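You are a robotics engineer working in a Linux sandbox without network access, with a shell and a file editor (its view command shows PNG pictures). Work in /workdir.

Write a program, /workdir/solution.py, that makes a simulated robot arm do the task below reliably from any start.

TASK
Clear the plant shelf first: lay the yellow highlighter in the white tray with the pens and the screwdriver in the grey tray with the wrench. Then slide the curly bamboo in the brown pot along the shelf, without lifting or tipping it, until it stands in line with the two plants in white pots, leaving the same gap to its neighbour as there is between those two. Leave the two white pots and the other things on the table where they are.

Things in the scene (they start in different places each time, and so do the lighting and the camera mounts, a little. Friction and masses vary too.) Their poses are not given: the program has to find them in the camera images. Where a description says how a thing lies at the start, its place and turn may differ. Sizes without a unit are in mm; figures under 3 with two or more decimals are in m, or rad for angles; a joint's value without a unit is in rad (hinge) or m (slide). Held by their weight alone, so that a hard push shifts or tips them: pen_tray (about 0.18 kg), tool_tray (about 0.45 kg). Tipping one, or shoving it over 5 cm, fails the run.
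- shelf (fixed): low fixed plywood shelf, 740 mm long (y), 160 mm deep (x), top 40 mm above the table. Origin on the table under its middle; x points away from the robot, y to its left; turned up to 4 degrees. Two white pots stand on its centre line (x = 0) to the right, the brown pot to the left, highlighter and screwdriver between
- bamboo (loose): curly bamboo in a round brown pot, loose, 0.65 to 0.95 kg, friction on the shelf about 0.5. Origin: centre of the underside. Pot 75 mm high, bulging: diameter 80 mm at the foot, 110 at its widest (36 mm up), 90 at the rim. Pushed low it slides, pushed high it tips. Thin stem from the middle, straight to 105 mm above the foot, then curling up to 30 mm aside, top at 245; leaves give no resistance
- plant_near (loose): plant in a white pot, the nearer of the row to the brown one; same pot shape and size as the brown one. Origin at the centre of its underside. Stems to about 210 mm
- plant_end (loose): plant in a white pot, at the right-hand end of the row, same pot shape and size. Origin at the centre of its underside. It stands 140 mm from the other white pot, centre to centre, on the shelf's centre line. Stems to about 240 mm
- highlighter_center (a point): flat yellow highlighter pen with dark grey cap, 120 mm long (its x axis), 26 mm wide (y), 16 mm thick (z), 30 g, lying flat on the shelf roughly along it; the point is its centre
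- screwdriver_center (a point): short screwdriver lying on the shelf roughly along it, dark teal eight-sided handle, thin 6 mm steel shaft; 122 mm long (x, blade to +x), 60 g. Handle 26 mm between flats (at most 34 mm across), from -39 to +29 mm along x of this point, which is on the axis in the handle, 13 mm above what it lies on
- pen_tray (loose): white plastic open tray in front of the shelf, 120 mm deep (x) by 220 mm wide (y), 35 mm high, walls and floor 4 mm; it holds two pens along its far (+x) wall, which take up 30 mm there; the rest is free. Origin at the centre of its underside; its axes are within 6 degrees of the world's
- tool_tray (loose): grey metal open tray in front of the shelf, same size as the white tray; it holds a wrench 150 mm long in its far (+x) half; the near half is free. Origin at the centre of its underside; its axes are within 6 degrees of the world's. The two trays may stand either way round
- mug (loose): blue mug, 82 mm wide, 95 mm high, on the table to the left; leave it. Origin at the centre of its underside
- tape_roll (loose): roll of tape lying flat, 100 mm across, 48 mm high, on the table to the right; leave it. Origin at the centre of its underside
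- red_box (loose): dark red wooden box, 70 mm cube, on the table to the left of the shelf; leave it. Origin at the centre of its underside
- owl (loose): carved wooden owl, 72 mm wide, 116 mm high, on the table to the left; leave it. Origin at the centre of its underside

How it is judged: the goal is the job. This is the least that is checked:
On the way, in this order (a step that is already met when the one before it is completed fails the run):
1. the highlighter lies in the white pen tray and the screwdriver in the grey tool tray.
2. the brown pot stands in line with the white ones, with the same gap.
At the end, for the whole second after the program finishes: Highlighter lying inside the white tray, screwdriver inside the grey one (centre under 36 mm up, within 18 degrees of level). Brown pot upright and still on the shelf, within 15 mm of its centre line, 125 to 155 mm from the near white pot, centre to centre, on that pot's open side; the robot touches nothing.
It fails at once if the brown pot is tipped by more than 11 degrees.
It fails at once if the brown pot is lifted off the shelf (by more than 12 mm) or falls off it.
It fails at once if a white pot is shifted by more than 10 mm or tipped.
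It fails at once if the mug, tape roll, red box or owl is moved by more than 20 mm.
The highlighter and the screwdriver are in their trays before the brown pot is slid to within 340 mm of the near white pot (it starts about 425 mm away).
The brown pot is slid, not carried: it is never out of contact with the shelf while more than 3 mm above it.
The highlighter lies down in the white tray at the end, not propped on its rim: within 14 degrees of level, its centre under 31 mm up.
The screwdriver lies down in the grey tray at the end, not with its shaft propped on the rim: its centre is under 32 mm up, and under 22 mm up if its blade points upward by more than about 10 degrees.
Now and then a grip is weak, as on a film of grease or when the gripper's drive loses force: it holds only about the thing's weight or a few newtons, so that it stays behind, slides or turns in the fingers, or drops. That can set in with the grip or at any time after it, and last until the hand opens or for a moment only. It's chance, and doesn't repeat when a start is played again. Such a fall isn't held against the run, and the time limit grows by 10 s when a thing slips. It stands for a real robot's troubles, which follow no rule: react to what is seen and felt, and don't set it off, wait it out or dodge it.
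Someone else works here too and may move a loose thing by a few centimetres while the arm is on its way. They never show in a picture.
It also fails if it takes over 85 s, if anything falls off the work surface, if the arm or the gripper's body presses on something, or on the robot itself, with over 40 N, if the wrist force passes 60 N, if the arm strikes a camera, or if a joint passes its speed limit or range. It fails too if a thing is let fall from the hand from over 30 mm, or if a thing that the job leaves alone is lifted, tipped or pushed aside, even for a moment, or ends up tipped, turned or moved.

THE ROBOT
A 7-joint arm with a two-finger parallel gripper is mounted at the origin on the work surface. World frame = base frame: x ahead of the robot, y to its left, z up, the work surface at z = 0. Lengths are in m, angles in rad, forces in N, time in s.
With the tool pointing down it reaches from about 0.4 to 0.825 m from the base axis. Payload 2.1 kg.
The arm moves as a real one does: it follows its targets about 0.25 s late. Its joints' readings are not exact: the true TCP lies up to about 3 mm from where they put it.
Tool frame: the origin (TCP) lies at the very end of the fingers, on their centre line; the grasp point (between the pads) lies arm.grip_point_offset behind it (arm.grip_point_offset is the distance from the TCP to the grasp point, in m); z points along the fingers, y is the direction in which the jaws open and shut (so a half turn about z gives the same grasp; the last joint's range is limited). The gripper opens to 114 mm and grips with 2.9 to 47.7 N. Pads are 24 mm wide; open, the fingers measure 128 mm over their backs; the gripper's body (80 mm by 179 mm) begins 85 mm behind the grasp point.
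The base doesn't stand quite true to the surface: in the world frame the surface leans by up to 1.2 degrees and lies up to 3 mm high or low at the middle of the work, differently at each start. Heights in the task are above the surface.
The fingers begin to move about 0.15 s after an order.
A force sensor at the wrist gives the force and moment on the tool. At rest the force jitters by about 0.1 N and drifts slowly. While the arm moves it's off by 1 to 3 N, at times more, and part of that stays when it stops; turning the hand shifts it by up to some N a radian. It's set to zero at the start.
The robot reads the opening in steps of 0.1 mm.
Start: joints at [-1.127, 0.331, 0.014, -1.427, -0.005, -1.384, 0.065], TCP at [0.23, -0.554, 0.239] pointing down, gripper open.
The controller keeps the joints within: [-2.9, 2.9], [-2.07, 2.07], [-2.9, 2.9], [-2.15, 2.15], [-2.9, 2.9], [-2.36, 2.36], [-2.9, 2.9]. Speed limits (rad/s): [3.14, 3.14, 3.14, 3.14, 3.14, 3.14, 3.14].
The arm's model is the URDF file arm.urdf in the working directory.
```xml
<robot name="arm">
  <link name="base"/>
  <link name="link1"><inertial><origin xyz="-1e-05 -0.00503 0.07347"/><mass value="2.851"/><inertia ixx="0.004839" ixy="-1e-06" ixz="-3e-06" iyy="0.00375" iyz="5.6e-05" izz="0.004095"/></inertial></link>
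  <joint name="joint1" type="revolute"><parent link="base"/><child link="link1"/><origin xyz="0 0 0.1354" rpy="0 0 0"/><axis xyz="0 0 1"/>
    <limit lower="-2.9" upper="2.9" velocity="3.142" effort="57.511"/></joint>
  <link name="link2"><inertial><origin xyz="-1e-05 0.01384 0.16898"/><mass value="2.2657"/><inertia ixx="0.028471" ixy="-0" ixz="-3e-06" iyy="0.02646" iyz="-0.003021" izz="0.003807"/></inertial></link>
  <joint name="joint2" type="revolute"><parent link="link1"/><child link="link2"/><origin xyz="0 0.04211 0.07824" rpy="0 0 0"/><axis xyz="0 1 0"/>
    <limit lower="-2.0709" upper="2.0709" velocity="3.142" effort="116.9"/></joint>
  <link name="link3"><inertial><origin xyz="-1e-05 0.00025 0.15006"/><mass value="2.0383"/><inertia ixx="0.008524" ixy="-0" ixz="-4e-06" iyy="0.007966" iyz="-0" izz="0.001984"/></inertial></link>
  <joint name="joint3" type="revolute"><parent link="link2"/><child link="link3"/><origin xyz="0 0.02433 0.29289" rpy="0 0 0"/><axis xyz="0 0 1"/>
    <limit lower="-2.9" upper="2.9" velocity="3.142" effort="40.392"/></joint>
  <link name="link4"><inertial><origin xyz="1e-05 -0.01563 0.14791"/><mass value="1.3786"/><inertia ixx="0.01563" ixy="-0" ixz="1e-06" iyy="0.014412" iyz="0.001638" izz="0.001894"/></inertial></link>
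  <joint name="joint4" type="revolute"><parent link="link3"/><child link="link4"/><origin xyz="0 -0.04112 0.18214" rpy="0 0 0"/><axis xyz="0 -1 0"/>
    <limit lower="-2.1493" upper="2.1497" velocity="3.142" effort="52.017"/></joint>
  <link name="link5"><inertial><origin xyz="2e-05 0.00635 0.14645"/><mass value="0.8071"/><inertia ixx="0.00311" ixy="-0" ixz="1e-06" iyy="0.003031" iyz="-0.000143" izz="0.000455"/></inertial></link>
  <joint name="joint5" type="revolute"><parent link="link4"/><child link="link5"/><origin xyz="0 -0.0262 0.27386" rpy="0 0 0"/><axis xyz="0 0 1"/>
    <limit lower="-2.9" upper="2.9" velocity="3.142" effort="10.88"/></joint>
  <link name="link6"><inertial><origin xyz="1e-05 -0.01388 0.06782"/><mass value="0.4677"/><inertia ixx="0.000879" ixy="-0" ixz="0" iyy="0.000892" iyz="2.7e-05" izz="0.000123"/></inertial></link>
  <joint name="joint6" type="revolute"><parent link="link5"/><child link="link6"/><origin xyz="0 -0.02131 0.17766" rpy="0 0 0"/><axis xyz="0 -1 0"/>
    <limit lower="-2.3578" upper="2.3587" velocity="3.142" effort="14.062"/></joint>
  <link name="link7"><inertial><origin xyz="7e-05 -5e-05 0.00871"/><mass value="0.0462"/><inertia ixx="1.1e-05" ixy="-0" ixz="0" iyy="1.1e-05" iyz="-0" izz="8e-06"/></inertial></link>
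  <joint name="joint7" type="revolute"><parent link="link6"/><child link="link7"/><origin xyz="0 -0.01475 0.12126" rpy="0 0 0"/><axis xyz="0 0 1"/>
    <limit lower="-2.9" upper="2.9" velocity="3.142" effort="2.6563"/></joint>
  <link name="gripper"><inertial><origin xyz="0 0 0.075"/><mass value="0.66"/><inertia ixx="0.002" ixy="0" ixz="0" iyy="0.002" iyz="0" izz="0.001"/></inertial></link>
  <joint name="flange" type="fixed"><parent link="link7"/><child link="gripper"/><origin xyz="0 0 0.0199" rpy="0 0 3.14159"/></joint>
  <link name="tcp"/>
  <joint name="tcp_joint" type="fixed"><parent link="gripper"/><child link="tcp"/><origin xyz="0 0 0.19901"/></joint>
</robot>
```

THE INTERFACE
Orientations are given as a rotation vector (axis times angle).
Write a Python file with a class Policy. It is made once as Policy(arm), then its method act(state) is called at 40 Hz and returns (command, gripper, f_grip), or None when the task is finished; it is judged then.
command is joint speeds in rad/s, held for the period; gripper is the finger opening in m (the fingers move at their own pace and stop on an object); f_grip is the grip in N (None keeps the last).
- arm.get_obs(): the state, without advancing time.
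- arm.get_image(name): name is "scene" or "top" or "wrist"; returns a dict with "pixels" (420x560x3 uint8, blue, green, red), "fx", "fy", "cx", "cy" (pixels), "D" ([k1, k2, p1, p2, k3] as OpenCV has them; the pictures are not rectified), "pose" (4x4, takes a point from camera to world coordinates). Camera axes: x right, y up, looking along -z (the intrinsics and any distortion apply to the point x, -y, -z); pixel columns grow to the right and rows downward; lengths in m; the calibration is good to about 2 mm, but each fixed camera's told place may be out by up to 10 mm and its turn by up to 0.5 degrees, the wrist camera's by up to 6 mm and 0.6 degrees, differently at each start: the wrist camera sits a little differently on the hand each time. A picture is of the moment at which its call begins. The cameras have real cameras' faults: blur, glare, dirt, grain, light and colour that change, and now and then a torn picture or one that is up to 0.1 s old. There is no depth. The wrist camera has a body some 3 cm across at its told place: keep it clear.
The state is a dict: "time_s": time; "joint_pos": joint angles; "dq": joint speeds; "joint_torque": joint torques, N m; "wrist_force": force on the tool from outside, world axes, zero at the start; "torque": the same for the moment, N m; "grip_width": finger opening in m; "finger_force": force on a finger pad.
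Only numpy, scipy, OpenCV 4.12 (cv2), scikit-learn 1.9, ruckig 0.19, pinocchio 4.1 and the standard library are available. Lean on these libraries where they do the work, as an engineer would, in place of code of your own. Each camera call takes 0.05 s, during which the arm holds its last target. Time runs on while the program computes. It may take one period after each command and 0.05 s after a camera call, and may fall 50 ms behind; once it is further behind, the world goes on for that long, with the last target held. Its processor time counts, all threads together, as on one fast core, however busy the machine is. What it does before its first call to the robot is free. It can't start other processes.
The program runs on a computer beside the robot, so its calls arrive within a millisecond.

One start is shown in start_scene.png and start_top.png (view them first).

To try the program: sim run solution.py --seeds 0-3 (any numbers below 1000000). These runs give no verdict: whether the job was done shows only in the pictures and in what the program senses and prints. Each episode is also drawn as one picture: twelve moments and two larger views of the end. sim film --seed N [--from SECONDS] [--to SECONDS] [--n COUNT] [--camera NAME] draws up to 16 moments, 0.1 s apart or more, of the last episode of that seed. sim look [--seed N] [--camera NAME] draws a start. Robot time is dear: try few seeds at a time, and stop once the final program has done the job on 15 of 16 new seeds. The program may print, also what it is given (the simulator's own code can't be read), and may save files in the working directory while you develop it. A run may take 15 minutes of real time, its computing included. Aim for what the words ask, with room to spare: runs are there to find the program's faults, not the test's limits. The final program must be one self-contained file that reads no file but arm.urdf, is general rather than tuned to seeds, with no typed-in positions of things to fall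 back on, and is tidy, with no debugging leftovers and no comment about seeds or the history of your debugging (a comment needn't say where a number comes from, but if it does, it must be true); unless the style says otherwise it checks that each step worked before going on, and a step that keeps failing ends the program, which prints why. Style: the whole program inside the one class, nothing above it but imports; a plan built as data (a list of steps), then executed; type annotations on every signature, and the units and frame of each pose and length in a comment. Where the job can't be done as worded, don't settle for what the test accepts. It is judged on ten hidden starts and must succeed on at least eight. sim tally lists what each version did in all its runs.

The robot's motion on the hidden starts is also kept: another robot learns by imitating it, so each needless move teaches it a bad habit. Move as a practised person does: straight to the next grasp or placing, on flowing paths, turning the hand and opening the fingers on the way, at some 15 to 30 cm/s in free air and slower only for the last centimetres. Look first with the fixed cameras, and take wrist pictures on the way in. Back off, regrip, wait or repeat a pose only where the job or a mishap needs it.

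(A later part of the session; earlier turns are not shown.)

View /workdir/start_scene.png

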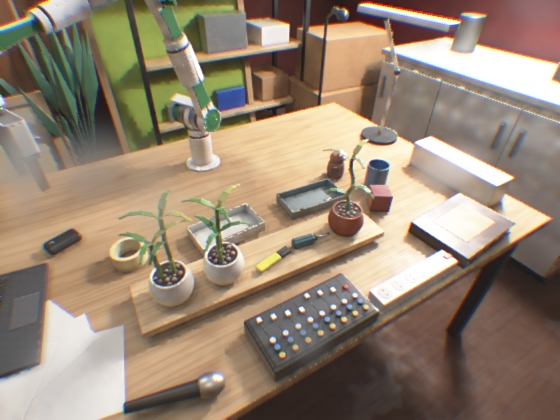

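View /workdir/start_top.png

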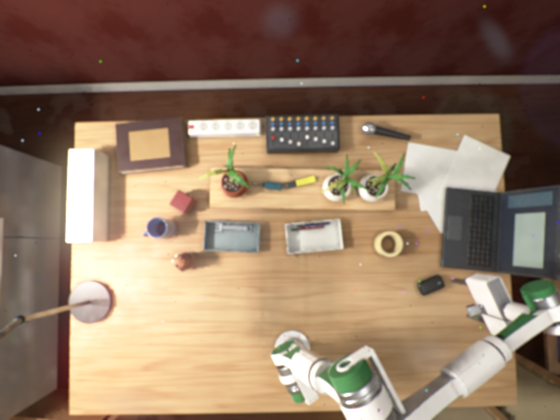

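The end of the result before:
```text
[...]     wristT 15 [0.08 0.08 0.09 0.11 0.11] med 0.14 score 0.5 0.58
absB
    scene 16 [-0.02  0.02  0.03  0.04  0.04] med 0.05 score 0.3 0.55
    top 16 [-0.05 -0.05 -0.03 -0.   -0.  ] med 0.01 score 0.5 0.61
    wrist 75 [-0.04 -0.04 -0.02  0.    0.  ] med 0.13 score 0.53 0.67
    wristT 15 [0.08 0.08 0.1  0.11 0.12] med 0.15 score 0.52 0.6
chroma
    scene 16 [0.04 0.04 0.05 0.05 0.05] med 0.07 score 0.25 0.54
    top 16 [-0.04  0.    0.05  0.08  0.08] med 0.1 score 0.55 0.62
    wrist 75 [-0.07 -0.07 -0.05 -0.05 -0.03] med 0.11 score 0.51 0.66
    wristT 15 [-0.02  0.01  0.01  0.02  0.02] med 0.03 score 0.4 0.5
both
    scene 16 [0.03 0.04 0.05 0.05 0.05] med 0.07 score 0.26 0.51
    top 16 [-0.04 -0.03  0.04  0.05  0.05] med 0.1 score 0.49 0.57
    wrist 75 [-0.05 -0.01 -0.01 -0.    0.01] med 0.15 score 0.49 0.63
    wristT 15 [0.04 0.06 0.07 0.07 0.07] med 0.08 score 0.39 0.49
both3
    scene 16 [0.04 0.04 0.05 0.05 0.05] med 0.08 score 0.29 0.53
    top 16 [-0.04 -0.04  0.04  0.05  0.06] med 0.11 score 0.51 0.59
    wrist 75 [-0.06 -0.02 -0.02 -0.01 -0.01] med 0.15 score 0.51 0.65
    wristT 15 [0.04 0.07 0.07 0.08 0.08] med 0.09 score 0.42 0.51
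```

```bash
cd /workdir; python - <<'E'
from ed import edit
s=open('solution.py').read()
a=s.index('    def find_anywhere');b=s.index('    # ---------------------------------------------------------------- geometry')
a2=s.index('    def search(');b2=s.index('    def pick(')
edit([
('''                self.Part(lathe([(0.029, 0.003), (0.083, 0.003)], 4)[:, ::-1], (2, 0, -3), 12)],''',
'''                self.Part(shaft, (4, 0, -4), 10), self.Part(shaft, (0, 3, 0), 10, shiny=True)],'''),
('''        depth, width, height =''','''        shaft = lathe([(0.031, 0.004), (0.081, 0.004)], 4)[:, ::-1]
        depth, width, height ='''),
(s[a:b],'''    def find_stray(self, item: str, view: View) -> bool:
        """Looks for an item at any yaw, on the shelf or below it; flat, unless propped up fits clearly better."""
        here, fits = view.tcp[:2, 3], []
        for floor in (self.TRAY_WALL / 2, self.SHELF_TOP):
            guess = np.r_[here, self.table(here) + floor + self.AXIS_HEIGHT[item], 0, 0]
            rough = self.match(view, item, self.turned(guess, np.arange(24) * np.pi / 12), (0.18, 0.18), 0.004)
            self.blade_evidence = 0.0
            fit = self.orient(view, item, self.locate(view, item, rough.pose, 0.009))
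            if abs(self.off_shelf(fit.pose[:2])) < 0.015 or (self.off_shelf(fit.pose[:2]) < 0) == (floor > 0.02):
                fits.append(fit)
            ray = (fit.pose[:3] - view.eye) / (fit.pose[2] - view.eye[2])
            propped = [fit.pose + np.r_[(self.table(here) + height - fit.pose[2]) * ray, 0, pitch]
                       for height, pitch in product((0.030, 0.022, 0.038, 0.046), np.linspace(-0.5, 0.5, 5))]
            fit = self.match(view, item, propped, (0.009, 0.009), 0.001)
            if self.off_shelf(fit.pose[:2]) > -0.015:
                fits.append(self.Match(fit.pose, fit.score - 0.04, fit.seen))
        best = max(fits, key=lambda fit: fit.score, default=None)
        if best is None or best.score < self.MIN_SCORE or best.seen < 0.6:
            return False
        self.poses[item], self.sighted[item] = best.pose, self.state["time_s"]
        return True

'''),
('''    def track(self, name''','''    def orient(self, view: View, name: str, found: Match) -> Match:
        """Turns the screwdriver end for end once the pictures so far show its thin shaft on the other side."""
        if name != "screwdriver":
            return found
        middle = self.parts[name][0].points[:, 0].mean()  # m, own x of the handle's middle
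        reverse = found.pose * [1, 1, 1, 1, -1] + np.r_[2 * middle * self.heading(found.pose[3]), 0, np.pi, 0]
        other = self.match(view, name, self.turned(reverse, np.linspace(-0.09, 0.09, 7)), (0.006, 0.006), 0.001)
        lead = self.blade_evidence + found.score * found.seen - other.score * other.seen
        self.blade_evidence = min(abs(lead), 0.15)
        return found if lead >= 0 else other

    def track(self, name'''),
('''        earlier = (self.poses[name], self.glimpses.get(name, self.poses[name]))
        self.glimpses[name] = found.pose
        if min(np.hypot(*(found.pose - pose)[:2]) for pose in earlier) < 0.007:
            self.poses[name], self.sighted[name] = found.pose, self.state["time_s"]
''','''        earlier = (self.poses[name], self.glimpses.get(name, self.poses[name]))
        self.glimpses[name] = found.pose
        if min(np.hypot(*(found.pose - pose)[:2]) for pose in earlier) < 0.007:
            self.poses[name], self.sighted[name] = self.orient(view, name, found).pose, self.state["time_s"]
'''),
('''        self.scene_xy: dict''','''        self.blade_evidence = 0.03  # outline contrast in favour of the screwdriver's present direction
        self.scene_xy: dict'''),
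('self.find_anywhere(item, [self.look("wrist")])','self.find_stray(item, self.look("wrist"))'),
('''        here, tray = self.actual(), self.poses[self.TRAY_OF[item]]
        stations = [np.r_[here[:2], self.CARRY, self.planned()[3:]]]
        stations += [np.r_[xy, self.LOOKOUT + 0.06, 0, 0] for xy in (here[:2], self.poses[item][:2], tray[:2])]
''','''        last, tray = self.poses[item][:2], self.poses[self.TRAY_OF[item]][:2]
        stations = [np.r_[last, self.CARRY, self.planned()[3:]]]
        stations += [np.r_[last + shift * (tray - last) / np.hypot(*(tray - last)), self.LOOKOUT, 0, 0]
                     for shift in (0, 0.12, -0.06)]
'''),
('''        for station in stations:
''','''        for station in stations:
            yield from self.skirt_plants(station)
'''),
('from where the hand is, then from higher up over its way','from just above where it was lost, then from higher up'),
('0.075, 0.125, 0.20  #','0.075, 0.125, 0.25  #'),
('''            self.generator.update(self.path, self.path_out)
            self.path_out.pass_to_input(self.path)
''','''            try:
                self.generator.update(self.path, self.path_out)
                self.path_out.pass_to_input(self.path)
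            except ruckig.RuckigError:  # it cannot time a way of all but no length
                self.halt(self.planned())
'''),
('''        if self.hold and self.state["grip_width"] < 0.003:
            item, self.hold = self.hold.item, None
            self.lost.add(item)
            raise self.Mishap(f"the {item} slipped out of the fingers")
''','''        if not self.hold:
            return
        width = self.state["grip_width"]
        if width < self.history[-2]["grip_width"] - 0.0015 and self.planned()[2] < self.actual()[2] - 0.015:
            self.halt(self.actual())  # the fingers are closing up: do not come down on what they dropped
        if width < 0.003:
            item, self.hold = self.hold.item, None
            self.poses[item][:2] = self.forward(self.history[-8]["joint_pos"])[:2, 3]
            self.lost.add(item)
            raise self.Mishap(f"the {item} slipped out of the fingers")
'''),
('''        for _ in range(8 if np.linalg.norm(self.state["wrist_force"]) > self.BUMP_FORCE / 2 else 0):
            yield self.tick(goal, self.FREE_SPEED)
''','''        deadline = self.state["time_s"] + 0.6
        while np.linalg.norm(self.state["wrist_force"]) > self.BUMP_FORCE / 2 and self.state["time_s"] < deadline:
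            yield self.tick(goal, self.FREE_SPEED)  # unguarded while getting off what it pressed on
'''),
('''        found = self.locate(self.look("wrist"), item, self.poses[item], 0.03)
''','''        view = self.look("wrist")
        found = self.orient(view, item, self.locate(view, item, self.poses[item], 0.03))
'''),
('''        area: np.ndarray  # where it showed in the wrist picture when it was gripped
''','''        area: np.ndarray  # where it showed in the wrist picture when it was gripped
        gripped: tuple[float, float]  # its slide and pitch at that moment
'''),
('''= field(default_factory=lambda: [(0.0, 0.0)] * 2)  # slide, pitch''','''= field(default_factory=list)  # slide and pitch in each picture'''),
('''        sighting, unchanged = (0.0, 0.0), max(overlap(hold.area), overlap(self.modelled_area(view, 0.0, 0.0)))
''','''        sighting = hold.gripped
        unchanged = max(overlap(hold.area), overlap(self.modelled_area(view, *hold.gripped)))
'''),
('''        self.hold = self.Hold(item, lean, facing, rise, self.held_area(item, view))
        seen, modelled = np.argwhere(self.hold.area), np.argwhere(self.modelled_area(view, 0.0, 0.0))
''','''        gripped = (0.0, self.poses[item][4])
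        self.hold = self.Hold(item, lean, facing, rise, self.held_area(item, view), gripped,
                              pitch=gripped[1], sightings=[gripped] * 2)
        seen, modelled = np.argwhere(self.hold.area), np.argwhere(self.modelled_area(view, *gripped))
'''),
('SWUNG = 0.3 ','SWUNG = 0.1 '),
("the item's centre toward the back of the hand from the TCP","the item's centre along its own axis from the TCP, toward the back of the hand"),
('''        slow_zone = max(self.SLOW_ZONE, among_walls * (self.table(hand) + self.SHELF_TOP + 0.008 - hand[2]))
''','''        slow_zone = max(self.SLOW_ZONE, among_walls * (self.table(hand) + self.SHELF_TOP + 0.004 - hand[2]))
'''),
('''        if felt and item not in self.strayed:
            level = self.actual()[2] - self.PAD_HALF * abs(np.sin(hand[4])) + self.AXIS_HEIGHT[item]
            self.note_touch(self.actual())
''','''        if felt and item not in self.strayed:
            level = self.actual()[2] - self.PAD_HALF * abs(np.sin(hand[4])) + self.AXIS_HEIGHT[item]
            self.note_touch(self.actual())
'''),
])
edit([("def find_anywhere(s,item,*a):\n        r=super().find_anywhere","def find_stray(s,item,*a):\n        r=super().find_stray"),
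("V=[vars(v) for v in s.V]","V=[dict(vars(v),pixels=(cv2.imencode('.jpg',v.pixels[...,:3],[1,95])[1],cv2.imencode('.png',v.pixels[...,3])[1])) for v in s.V]"),
("    def track_in_hand","    def orient(s,v,name,f):\n        m=super().orient(v,name,f)\n        if m is not f: print('flip',round(s.state['time_s'],2),m.pose.round(3))\n        return m\n    def track_in_hand")],'dbg.txt')
edit([("L=R['L'];","\nfor v in R['V']:\n    if isinstance(v['pixels'],tuple): v['pixels']=np.dstack([cv2.imdecode(v['pixels'][0],1),cv2.imdecode(v['pixels'][1],0)])\nL=R['L'];")],'an.py')
E
cat > t10.py <<'E'
from t7 import *
np.set_printoptions(precision=3)
for f,i,n in (('data/r_1799225578.137_18330.pkl',10,'highlighter'),('data/r_1799225578.137_18330.pkl',33,'screwdriver'),('data/r_1799225574.030_18327.pkl',9,'screwdriver'),('data/r_1799225574.030_18327.pkl',35,'highlighter')):
    R=pickle.load(open(f,'rb'));P.poses=R['poses'];P.plane=R['plane'];P.state={'time_s':0};import time;t=time.process_time()
    print(P.find_stray(n,V(R,i)),P.poses[n],P.is_stowed(n),time.process_time()-t)
    o='highlighter' if n!='highlighter' else 'screwdriver';print('   other',P.find_stray(o,V(R,i)),P.poses[o])
E
python t10.py; python t1.py | grep -E "FAIL|screw" | cut -c1-70
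cat > ends.py <<'E'
import re,sys,cv2,numpy as np
fl=re.findall(r'/workdir/pics/\S+',open(sys.argv[1]).read());o=[]
for f in fl:
    im=cv2.imread(f)[-450:];c=cv2.resize(im[135:285,710:1050],None,fx=1.8,fy=1.8,interpolation=cv2.INTER_CUBIC);cv2.putText(c,f.split('_')[-1][:-4],(5,22),0,.8,(0,255,255),2);o.append(np.hstack([c,cv2.resize(im[:,:600],(360,270))]))
while len(o)%2:o.append(o[0]*0)
cv2.imwrite('pics/e.png',np.vstack([np.hstack(o[i:i+2]) for i in range(0,len(o),2)]))
E
(cat solution.py dbg.txt; echo "SALT=1;WHEN=(0.7,1.45)"; cat slip.txt) > devslip.py; sim run devslip.py --seeds 13-18 | tee r3.txt | grep -v drawn; python ends.py r3.txt
```

View /workdir/pics/e.png

```text
True [ 0.594 -0.02   0.05   1.571  0.   ] False 0.11079274299999997
   other True [0.632 0.056 0.055 7.912 0.   ]
True [ 0.426 -0.137  0.048  1.225  0.   ] False 0.11741516399999985
   other False [0.417 0.149 0.013 1.492 0.   ]
True [ 0.609 -0.083  0.054  1.683  0.   ] False 0.10891838600000003
   other True [0.624 0.055 0.049 1.459 0.   ]
True [ 0.417 -0.145  0.011  1.459  0.   ] True 0.09129617700000026
   other True [ 0.468 -0.197  0.016  4.628  0.   ]
  screwdriver  0.51 0.48 0.51 [ 0.652  0.003 -1.732] [-0.017  0.008  0
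  screwdriver  0.47 0.29 0.64 [ 0.637 -0.086  1.627] [-0.013 -0.004  0
  screwdriver  0.51 0.41 0.57 [ 0.618 -0.001  1.9  ] [-0.001  0.009  0
  screwdriver  0.52 0.53 0.57 [ 0.615 -0.084  1.706] [ 0.018 -0.022  0
  screwdriver  0.54 0.44 0.58 [ 0.664 -0.096  1.309] [-0.002  0.     0
  screwdriver  0.59 0.53 0.60 [0.644 0.047 1.283] [ 0.003 -0.002  0.02
  screwdriver  0.55 0.46 0.64 [0.641 0.017 1.608] [0.001 0.005 0.028]
  screwdriver  0.57 0.52 0.63 [0.614 0.06  1.282] [-0.008  0.014  0.02
  screwdriver  0.57 0.49 0.68 [0.611 0.04  1.477] [ 0.019 -0.004  0.  
  screwdriver  0.55 0.52 0.56 [ 0.631  0.029 -1.451] [-0.011  0.001  0
  screwdriver  0.55 0.55 0.55 [ 0.606 -0.121  1.801] [ 0.006 -0.013  0
  screwdriver  0.57 0.54 0.63 [0.584 0.098 1.827] [0.002 0.007 0.028]
seed 13: ran (28.55 s, 0.47 s of it while the program computed)
  peaks (forces smoothed over 0.04 s; joint_speed as a share of its limit): {'wrist_N': 13.8, 'joint_speed': 0.34}
  printed:
    drop screwdriver at 6.13 after 0.81
    6.8 s: could not lay the screwdriver in the tool_tray: the screwdriver slipped out of the fingers.
    drop highlighter at 18.44 after 1.33
    19.1 s: could not lay the highlighter in the pen_tray: the highlighter slipped out of the fingers.
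    The bamboo stands 0.6 mm from its place.
    The shelf is cleared and the bamboo is in line.
    data/r_1799225747.737_32377.pkl
seed 14: ran (36.53 s, 0.51 s of it while the program computed)
  peaks (forces smoothed over 0.04 s; joint_speed as a share of its limit): {'wrist_N': 14.05, 'joint_speed': 0.32}
  printed:
    drop screwdriver at 6.66 after 1.42
    7.3 s: could not lay the screwdriver in the tool_tray: the screwdriver slipped out of the fingers.
    flip 8.21 [0.426 0.109 0.016 8.212 0.   ]
    flip 8.21 [0.423 0.102 0.054 8.232 0.   ]
    drop highlighter at 19.35 after 0.72
    19.9 s: could not lay the highlighter in the pen_tray: the highlighter slipped out of the fingers.
    The bamboo stands 3.3 mm from its place.
    The shelf is cleared and the bamboo is in line.
    data/r_1799225757.920_32382.pkl
seed 15: ran (36.75 s, 0.8 s of it while the program computed)
  peaks (forces smoothed over 0.04 s; joint_speed as a share of its limit): {'wrist_N': 30.01, 'joint_speed': 0.25}
  printed:
    drop highlighter at 6.55 after 0.8
    7.2 s: could not lay the highlighter in the pen_tray: the highlighter slipped out of the fingers.
    drop screwdriver at 19.62 after 1.25
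    20.2 s: could not lay the screwdriver in the tool_tray: the screwdriver slipped out of the fingers.
    24.2 s: could not pick up the screwdriver: a finger landed on something beside the screwdriver.
    28.4 s: could not pick up the screwdriver: the fingers closed to 15 mm, not on the screwdriver.
    31.8 s: could not pick up the screwdriver: a finger landed on something beside the screwdriver.
    35.2 s: could not pick up the screwdriver: a finger landed on something beside the screwdriver.
    Giving up after 4 tries to pick up the screwdriver.
    data/r_1799225749.542_32383.pkl
seed 16: ran (32.47 s, 0.82 s of it while the program computed)
  peaks (forces smoothed over 0.04 s; joint_speed as a share of its limit): {'wrist_N': 22.42, 'joint_speed': 0.25}
  printed:
    drop highlighter at 5.95 after 0.72
    6.6 s: could not lay the highlighter in the pen_tray: the highlighter slipped out of the fingers.
    flip 15.29 [0.63  0.054 0.053 1.666 0.   ]
    drop screwdriver at 18.59 after 1.1
    19.2 s: could not lay the screwdriver in the tool_tray: the screwdriver slipped out of the fingers.
    22.3 s: could not pick up the screwdriver: a finger landed on something beside the screwdriver.
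    25.2 s: could not pick up the screwdriver: a finger landed on something beside the screwdriver.
    28.1 s: could not pick up the screwdriver: a finger landed on something beside the screwdriver.
    30.9 s: could not pick up the screwdriver: a finger landed on something beside the screwdriver.
    Giving up after 4 tries to pick up the screwdriver.
    data/r_1799225744.173_32381.pkl
seed 17: ran (32.32 s, 0.6 s of it while the program computed)
  peaks (forces smoothed over 0.04 s; joint_speed as a share of its limit): {'wrist_N': 40.74, 'joint_speed': 0.36}
  printed:
    drop highlighter at 6.81 after 1.34
    7.4 s: could not lay the highlighter in the pen_tray: the highlighter slipped out of the fingers.
    drop screwdriver at 13.68 after 1.19
    14.3 s: could not lay the screwdriver in the tool_tray: the screwdriver slipped out of the fingers.
    flip 15.77 [0.442 0.136 0.019 4.677 0.   ]
    18.7 s: could not pick up the screwdriver: the fingers closed to 15 mm, not on the screwdriver.
    flip 19.8 [0.469 0.179 0.018 7.804 0.   ]
    flip 19.8 [0.46  0.16  0.056 7.912 0.   ]
    26.4 s: could not lay the screwdriver in the tool_tray: the hand ran into something.
    28.5 s: could not lay the screwdriver in the tool_tray: the hand ran into something.
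    30.8 s: could not lay the screwdriver in the tool_tray: the hand ran into something.
    Giving up after 4 tries to lay the screwdriver in the tool_tray.
    data/r_1799225800.431_9590.pkl
seed 18: ran (40.47 s, 0.59 s of it while the program computed)
  peaks (forces smoothed over 0.04 s; joint_speed as a share of its limit): {'wrist_N': 15.02, 'joint_speed': 0.74}
  printed:
    drop highlighter at 5.94 after 0.84
    6.5 s: could not lay the highlighter in the pen_tray: the highlighter slipped out of the fingers.
    9.8 s: could not pick up the highlighter: a finger landed on something beside the highlighter.
    flip 19.53 [ 0.554 -0.048  0.053  1.465  0.   ]
    drop screwdriver at 22.78 after 1.12
    23.4 s: could not lay the screwdriver in the tool_tray: the screwdriver slipped out of the fingers.
    The bamboo stands 1.4 mm from its place.
    The shelf is cleared and the bamboo is in line.
    data/r_1799225810.842_9960.pkl
6 run
```

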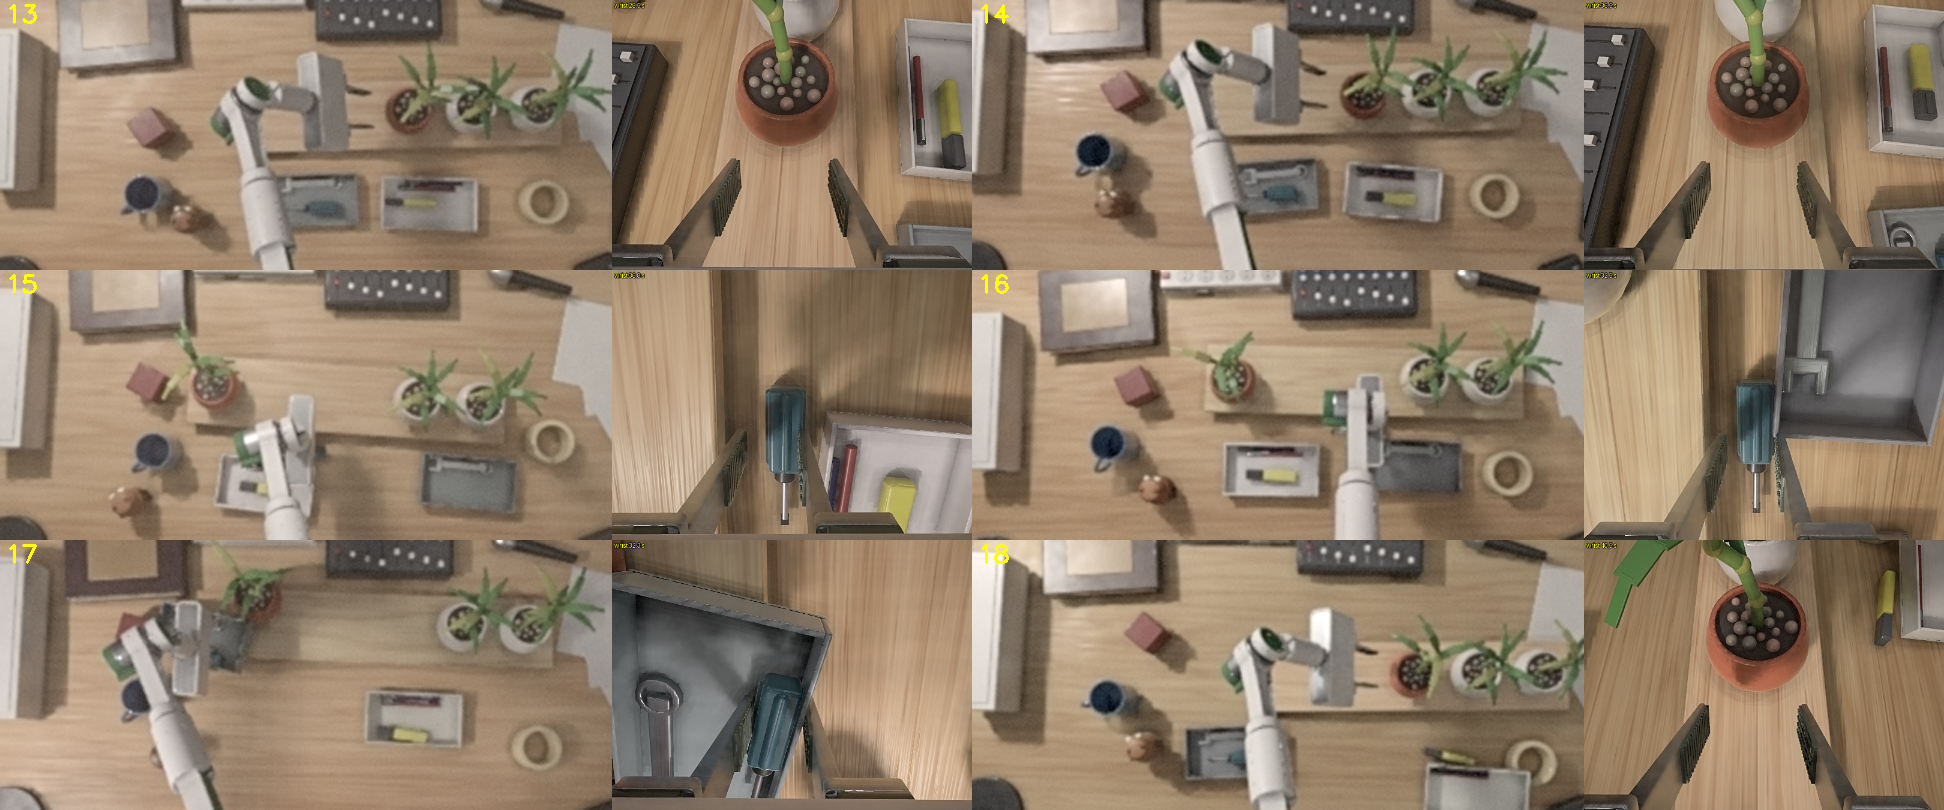

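```bash
cd /workdir; F=data/r_1799225810.842_9960.pkl; python an.py $F pw 6 20 | cut -c1-140 | sed -n 6,30p; python an.py $F m | awk '$2>6 && $2<20' | grep -v hand| cut -c1-120; cp pics/w.png pics/w18.png; F=data/r_1799225800.431_9590.pkl;  python an.py $F w 13.5 25;  python an.py $F m | awk '$2>14 && $2<24'| cut -c1-120
python - <<'E'
import pickle,glob,numpy as np
for f in sorted(glob.glob('data/r_*')):
    try:L=pickle.load(open(f,'rb'))['L']
    except: continue
    x=[(l['st']['finger_force'],l['st']['grip_width']) for l in L if l['where'].startswith('lay/approach') and .02<l['st']['grip_width']<.0275]
    print(np.percentile([a for a,b in x],[10,50]).round(1),end=' ')
E
```

View /workdir/pics/w18.png

View /workdir/pics/w.png

```text
  4.53 pick/wait                        [ 0.518 -0.163  0.042 -0.287  0.   ] Fmax [-0.5  1.2 10.7] w 0.026 ff 24.9 cpu 0.0
  5.05 lay/withdraw/move/advance        [ 0.519 -0.164  0.052 -0.287 -0.   ] Fmax [ 0.2  0.5 -1.4] w 0.0259 ff 24.9 cpu 0.006
  5.47 lay/approach/move/advance        [ 0.416 -0.224  0.112 -0.141  0.002] Fmax [ 1.6  1.3 -0.4] w 0.0035 ff 0.0 cpu 0.019
  6.55 pick/search/move/advance         [ 0.405 -0.221  0.12  -0.127  0.002] Fmax [2.3 0.2 0.2] w 0.066 ff 0.0 cpu 0.001
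  7.62 pick/search/arrive/wait          [ 0.423 -0.217  0.123 -0.129  0.   ] Fmax [3.1 2.  0.2] w 0.066 ff 0.0 cpu 0.0
  7.83 pick/approach/advance            [ 0.426 -0.212  0.073 -0.039  0.048] Fmax [ 1.1 -0.4 -1.4] w 0.046 ff 0.0 cpu 0.102
  8.72 pick/touch/advance               [ 0.424 -0.212  0.033 -0.028  0.05 ] Fmax [0.3 0.4 3.2] w 0.046 ff 1.7 cpu 0.001
  9.79 pick/withdraw/move/advance       [ 0.421 -0.21   0.045 -0.03   0.047] Fmax [0.5 1.1 5. ] w 0.046 ff 0.0 cpu 0.001
 10.24 pick/search/move/advance         [ 0.423 -0.209  0.114 -0.027  0.051] Fmax [1.1 1.  0.3] w 0.0656 ff 0.0 cpu 0.001
 10.69 pick/search/arrive/wait          [ 0.42  -0.21   0.121 -0.027  0.05 ] Fmax [0.4 0.3 0.4] w 0.066 ff 0.0 cpu 0.001
 10.84 pick/approach/advance            [ 0.424 -0.212  0.093 -0.031  0.05 ] Fmax [ 2.  -0.7  0.6] w 0.046 ff 0.0 cpu 0.101
 11.61 pick/touch/advance               [ 0.424 -0.211  0.012 -0.029  0.05 ] Fmax [-0.7  0.4  2.7] w 0.046 ff 1.8 cpu 0.001
 13.73 pick/wait                        [ 0.422 -0.213  0.012 -0.038  0.049] Fmax [-1.8  2.6 14.2] w 0.0296 ff 30.2 cpu 0.001
 14.08 lay/withdraw/move/advance        [ 0.424 -0.209  0.037 -0.03   0.049] Fmax [-0.1  1.1 -3.1] w 0.0295 ff 29.2 cpu 0.01
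 14.63 lay/approach/move/advance        [ 0.409 -0.22   0.119 -0.033  0.052] Fmax [-0.   0.6 -4.1] w 0.0295 ff 29.2 cpu 0.023
 15.13 lay/approach/advance             [ 0.341 -0.271  0.06  -0.058  0.052] Fmax [-0.  -0.2 -3.5] w 0.0295 ff 29.2 cpu 0.014
 16.43 lay/touch/advance                [ 0.343 -0.27   0.031 -0.065  0.052] Fmax [0.6 1.8 7.6] w 0.0038 ff 25.0 cpu 0.015
 17.43 lay/wait                         [ 0.343 -0.27   0.03  -0.066  0.051] Fmax [ 1.2  2.6 16.8] w 0.0067 ff 0.0 cpu 0.001
 17.66 lay/withdraw/move/advance        [ 0.34  -0.266  0.048 -0.065  0.047] Fmax [ 1.5 -0.3 -0.5] w 0.04 ff 0.0 cpu 0.001
 18.13 pick/approach/move/advance       [ 0.466 -0.148  0.123 -0.174  0.021] Fmax [ 1.8 -0.2 -1.6] w 0.066 ff 0.0 cpu 0.014
 19.23 pick/approach/advance            [ 0.555 -0.053  0.087 -0.161 -0.001] Fmax [ 2.1 -0.2 -1.8] w 0.066 ff 0.0 cpu 0.016
 20.11 pick/touch/advance               [ 0.552 -0.045  0.043 -0.133 -0.   ] Fmax [-0.5  0.8  6.6] w 0.066 ff 4.4 cpu 0.001
 21.08 pick/wait                        [ 0.549 -0.045  0.043 -0.132  0.001] Fmax [-0.8  1.2 10.4] w 0.0261 ff 24.7 cpu 0.001
 21.61 lay/withdraw/move/advance        [ 0.551 -0.045  0.052 -0.133 -0.   ] Fmax [ 0.3  0.5 -1.7] w 0.0261 ff 24.7 cpu 0.009
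 22.03 lay/approach/skirt_plants/move/advance [ 0.536 -0.045  0.122 -0.134 -0.001] Fmax [ 3.4  1.  -0.1] w 0.0261 ff 24.7 cpu 0.001
13 6.22 wrist loc pen_tray [ 0.343 -0.267  0.    -0.051  0.   ] 0.72 0.59 tcp [ 0.462 -0.2    0.12 ]
14 6.45 wrist loc pen_tray [ 0.343 -0.269  0.    -0.065  0.   ] 0.73 0.61 tcp [ 0.41  -0.224  0.111]
15 7.88 wrist loc highlighter [ 0.418 -0.211  0.012  1.543  0.   ] 0.63 1.00 tcp [ 0.424 -0.216  0.123]
15 7.88 wrist loc highlighter [ 0.416 -0.225  0.05   1.543  0.   ] 0.46 1.00 tcp [ 0.424 -0.216  0.123]
15 7.88 wrist any highlighter [ 0.418 -0.211  0.012  1.543  0.   ] 1.00 0.00 tcp [ 0.424 -0.216  0.123]
16 8.12 wrist loc highlighter [ 0.418 -0.211  0.012  1.543  0.   ] 0.63 1.00 tcp [ 0.427 -0.217  0.125]
17 8.34 wrist loc highlighter [ 0.418 -0.211  0.012  1.543  0.   ] 0.62 1.00 tcp [ 0.427 -0.216  0.119]
18 8.57 wrist loc highlighter [ 0.418 -0.211  0.012  1.543  0.   ] 0.63 1.00 tcp [ 0.426 -0.212  0.093]
19 10.89 wrist loc highlighter [ 0.418 -0.211  0.012  1.543  0.   ] 0.64 1.00 tcp [ 0.42  -0.21   0.122]
19 10.89 wrist loc highlighter [ 0.417 -0.223  0.05   1.543  0.   ] 0.46 1.00 tcp [ 0.42  -0.21   0.122]
19 10.89 wrist any highlighter [ 0.418 -0.211  0.012  1.543  0.   ] 1.00 0.00 tcp [ 0.42  -0.21   0.122]
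20 11.13 wrist loc highlighter [ 0.418 -0.211  0.012  1.543  0.   ] 0.64 1.00 tcp [ 0.418 -0.211  0.124]
21 11.36 wrist loc highlighter [ 0.418 -0.211  0.012  1.543  0.   ] 0.64 1.00 tcp [ 0.421 -0.212  0.12 ]
22 11.58 wrist loc highlighter [ 0.418 -0.211  0.012  1.543  0.   ] 0.64 1.00 tcp [ 0.424 -0.212  0.093]
24 14.71 wrist loc pen_tray [ 0.358 -0.231  0.    -0.289  0.   ] 0.27 0.48 tcp [ 0.424 -0.209  0.046]
25 14.93 wrist loc pen_tray [ 0.339 -0.227  0.    -0.009  0.   ] 0.34 0.62 tcp [ 0.424 -0.208  0.091]
26 15.06 wrist loc pen_tray [ 0.345 -0.215  0.    -0.037  0.   ] 0.28 0.92 tcp [ 0.418 -0.212  0.109]
27 15.28 wrist loc pen_tray [ 0.317 -0.229  0.    -0.093  0.   ] 0.25 0.92 tcp [ 0.388 -0.232  0.119]
28 15.51 wrist loc pen_tray [ 0.364 -0.252  0.    -0.023  0.   ] 0.29 0.73 tcp [ 0.35  -0.255  0.104]
29 15.73 wrist loc pen_tray [ 0.354 -0.268  0.    -0.037  0.   ] 0.30 0.73 tcp [ 0.331 -0.265  0.093]
30 15.86 wrist loc pen_tray [ 0.357 -0.271  0.    -0.065  0.   ] 0.30 0.75 tcp [ 0.332 -0.266  0.091]
31 16.11 wrist loc pen_tray [ 0.403 -0.272  0.     0.033  0.   ] 0.32 0.77 tcp [ 0.331 -0.267  0.09 ]
32 16.23 wrist loc pen_tray [ 0.352 -0.28   0.    -0.023  0.   ] 0.45 0.58 tcp [ 0.333 -0.268  0.084]
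33 16.36 wrist loc pen_tray [ 0.359 -0.291  0.     0.005  0.   ] 0.42 0.55 tcp [ 0.338 -0.27   0.073]
34 16.48 wrist loc pen_tray [ 0.36  -0.302  0.     0.005  0.   ] 0.33 0.56 tcp [ 0.341 -0.27   0.056]
35 18.18 wrist loc highlighter [ 0.351 -0.291  0.031  1.394  0.   ] 0.37 0.80 tcp [ 0.339 -0.266  0.051]
36 18.91 wrist loc screwdriver [ 0.492 -0.046  0.053 -2.15   0.   ] 0.11 0.37 tcp [ 0.394 -0.214  0.125]
37 19.16 wrist loc screwdriver [ 0.566 -0.027  0.053 -2.234  0.   ] 0.27 0.32 tcp [ 0.446 -0.167  0.124]
38 19.41 wrist loc screwdriver [ 0.547 -0.051  0.053 -1.982  0.   ] 0.33 1.00 tcp [ 0.496 -0.12   0.121]
39 19.53 wrist loc screwdriver [ 0.553 -0.06   0.053 -1.646  0.   ] 0.42 1.00 tcp [ 0.519 -0.097  0.119]
40 19.78 wrist loc screwdriver [ 0.554 -0.043  0.053  1.465  0.   ] 0.60 1.00 tcp [ 0.545 -0.07   0.116]
27 14.09 wrist loc tool_tray [0.49  0.224 0.    0.002 0.   ] 0.79 0.56 tcp [0.5   0.176 0.099]
27 14.09 wrist hand screwdriver [-0.012 -1.071  0.013  0.     1.   ] 0.00 0.00 tcp [0.5   0.176 0.099]
28 14.32 wrist loc tool_tray [ 0.49   0.222  0.    -0.012  0.   ] 0.79 0.75 tcp [0.474 0.199 0.088]
28 14.32 wrist hand screwdriver [-0.012 -1.071  0.013  0.     1.   ] 0.00 0.00 tcp [0.474 0.199 0.088]
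29 15.77 wrist loc screwdriver [0.442 0.149 0.019 1.505 0.   ] 0.43 0.83 tcp [0.497 0.178 0.126]
29 15.77 wrist loc screwdriver [0.448 0.157 0.057 4.628 0.   ] 0.49 0.92 tcp [0.497 0.178 0.126]
29 15.77 wrist any screwdriver [0.45  0.158 0.05  4.628 0.25 ] 1.00 0.00 tcp [0.497 0.178 0.126]
30 16.00 wrist loc screwdriver [0.45  0.158 0.05  4.656 0.25 ] 0.52 0.93 tcp [0.499 0.178 0.125]
31 16.25 wrist loc screwdriver [0.45  0.158 0.05  4.628 0.25 ] 0.47 0.92 tcp [0.493 0.173 0.12 ]
32 16.50 wrist loc screwdriver [0.446 0.153 0.05  4.544 0.25 ] 0.42 0.87 tcp [0.469 0.16  0.104]
33 19.80 wrist loc screwdriver [0.465 0.163 0.018 4.572 0.   ] 0.43 1.00 tcp [0.449 0.152 0.123]
33 19.80 wrist loc screwdriver [0.462 0.146 0.056 4.74  0.   ] 0.40 1.00 tcp [0.449 0.152 0.123]
33 19.80 wrist any screwdriver [0.463 0.172 0.041 7.804 0.5  ] 1.00 0.00 tcp [0.449 0.152 0.123]
34 20.03 wrist loc screwdriver [0.464 0.17  0.041 7.86  0.5  ] 0.55 1.00 tcp [0.447 0.153 0.126]
35 20.28 wrist loc screwdriver [0.46  0.172 0.041 8.    0.5  ] 0.49 1.00 tcp [0.447 0.155 0.121]
36 20.53 wrist loc screwdriver [0.466 0.172 0.041 7.916 0.5  ] 0.53 1.00 tcp [0.465 0.167 0.096]
38 23.66 wrist loc tool_tray [0.514 0.225 0.    0.058 0.   ] 0.54 0.55 tcp [0.47  0.171 0.045]
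38 23.66 wrist hand screwdriver [0.    0.5   0.028 0.    1.   ] 0.00 0.00 tcp [0.47  0.171 0.045]
39 23.78 wrist loc tool_tray [0.517 0.227 0.    0.114 0.   ] 0.54 0.66 tcp [0.47  0.172 0.07 ]
39 23.78 wrist hand screwdriver [0.    0.5   0.028 0.    1.   ] 0.00 0.00 tcp [0.47  0.172 0.07 ]
[24.8 25. ] [24.7 24.9] [24.7 24.7] [24.8 25. ] [25. 25.] [25. 25.] [15. 15.] [25. 25.] [24.3 25. ] [24.7 24.9] [24.5 24.8] [25. 25.] [24.8 24.8] [0. 0.] [24.9 24.9] [24.6 24.9] [24.6 24.9] [24.9 25. ] [24.9 25. ] [ 4.1 24.7] [24.8 24.8] [24.2 24.2]
```

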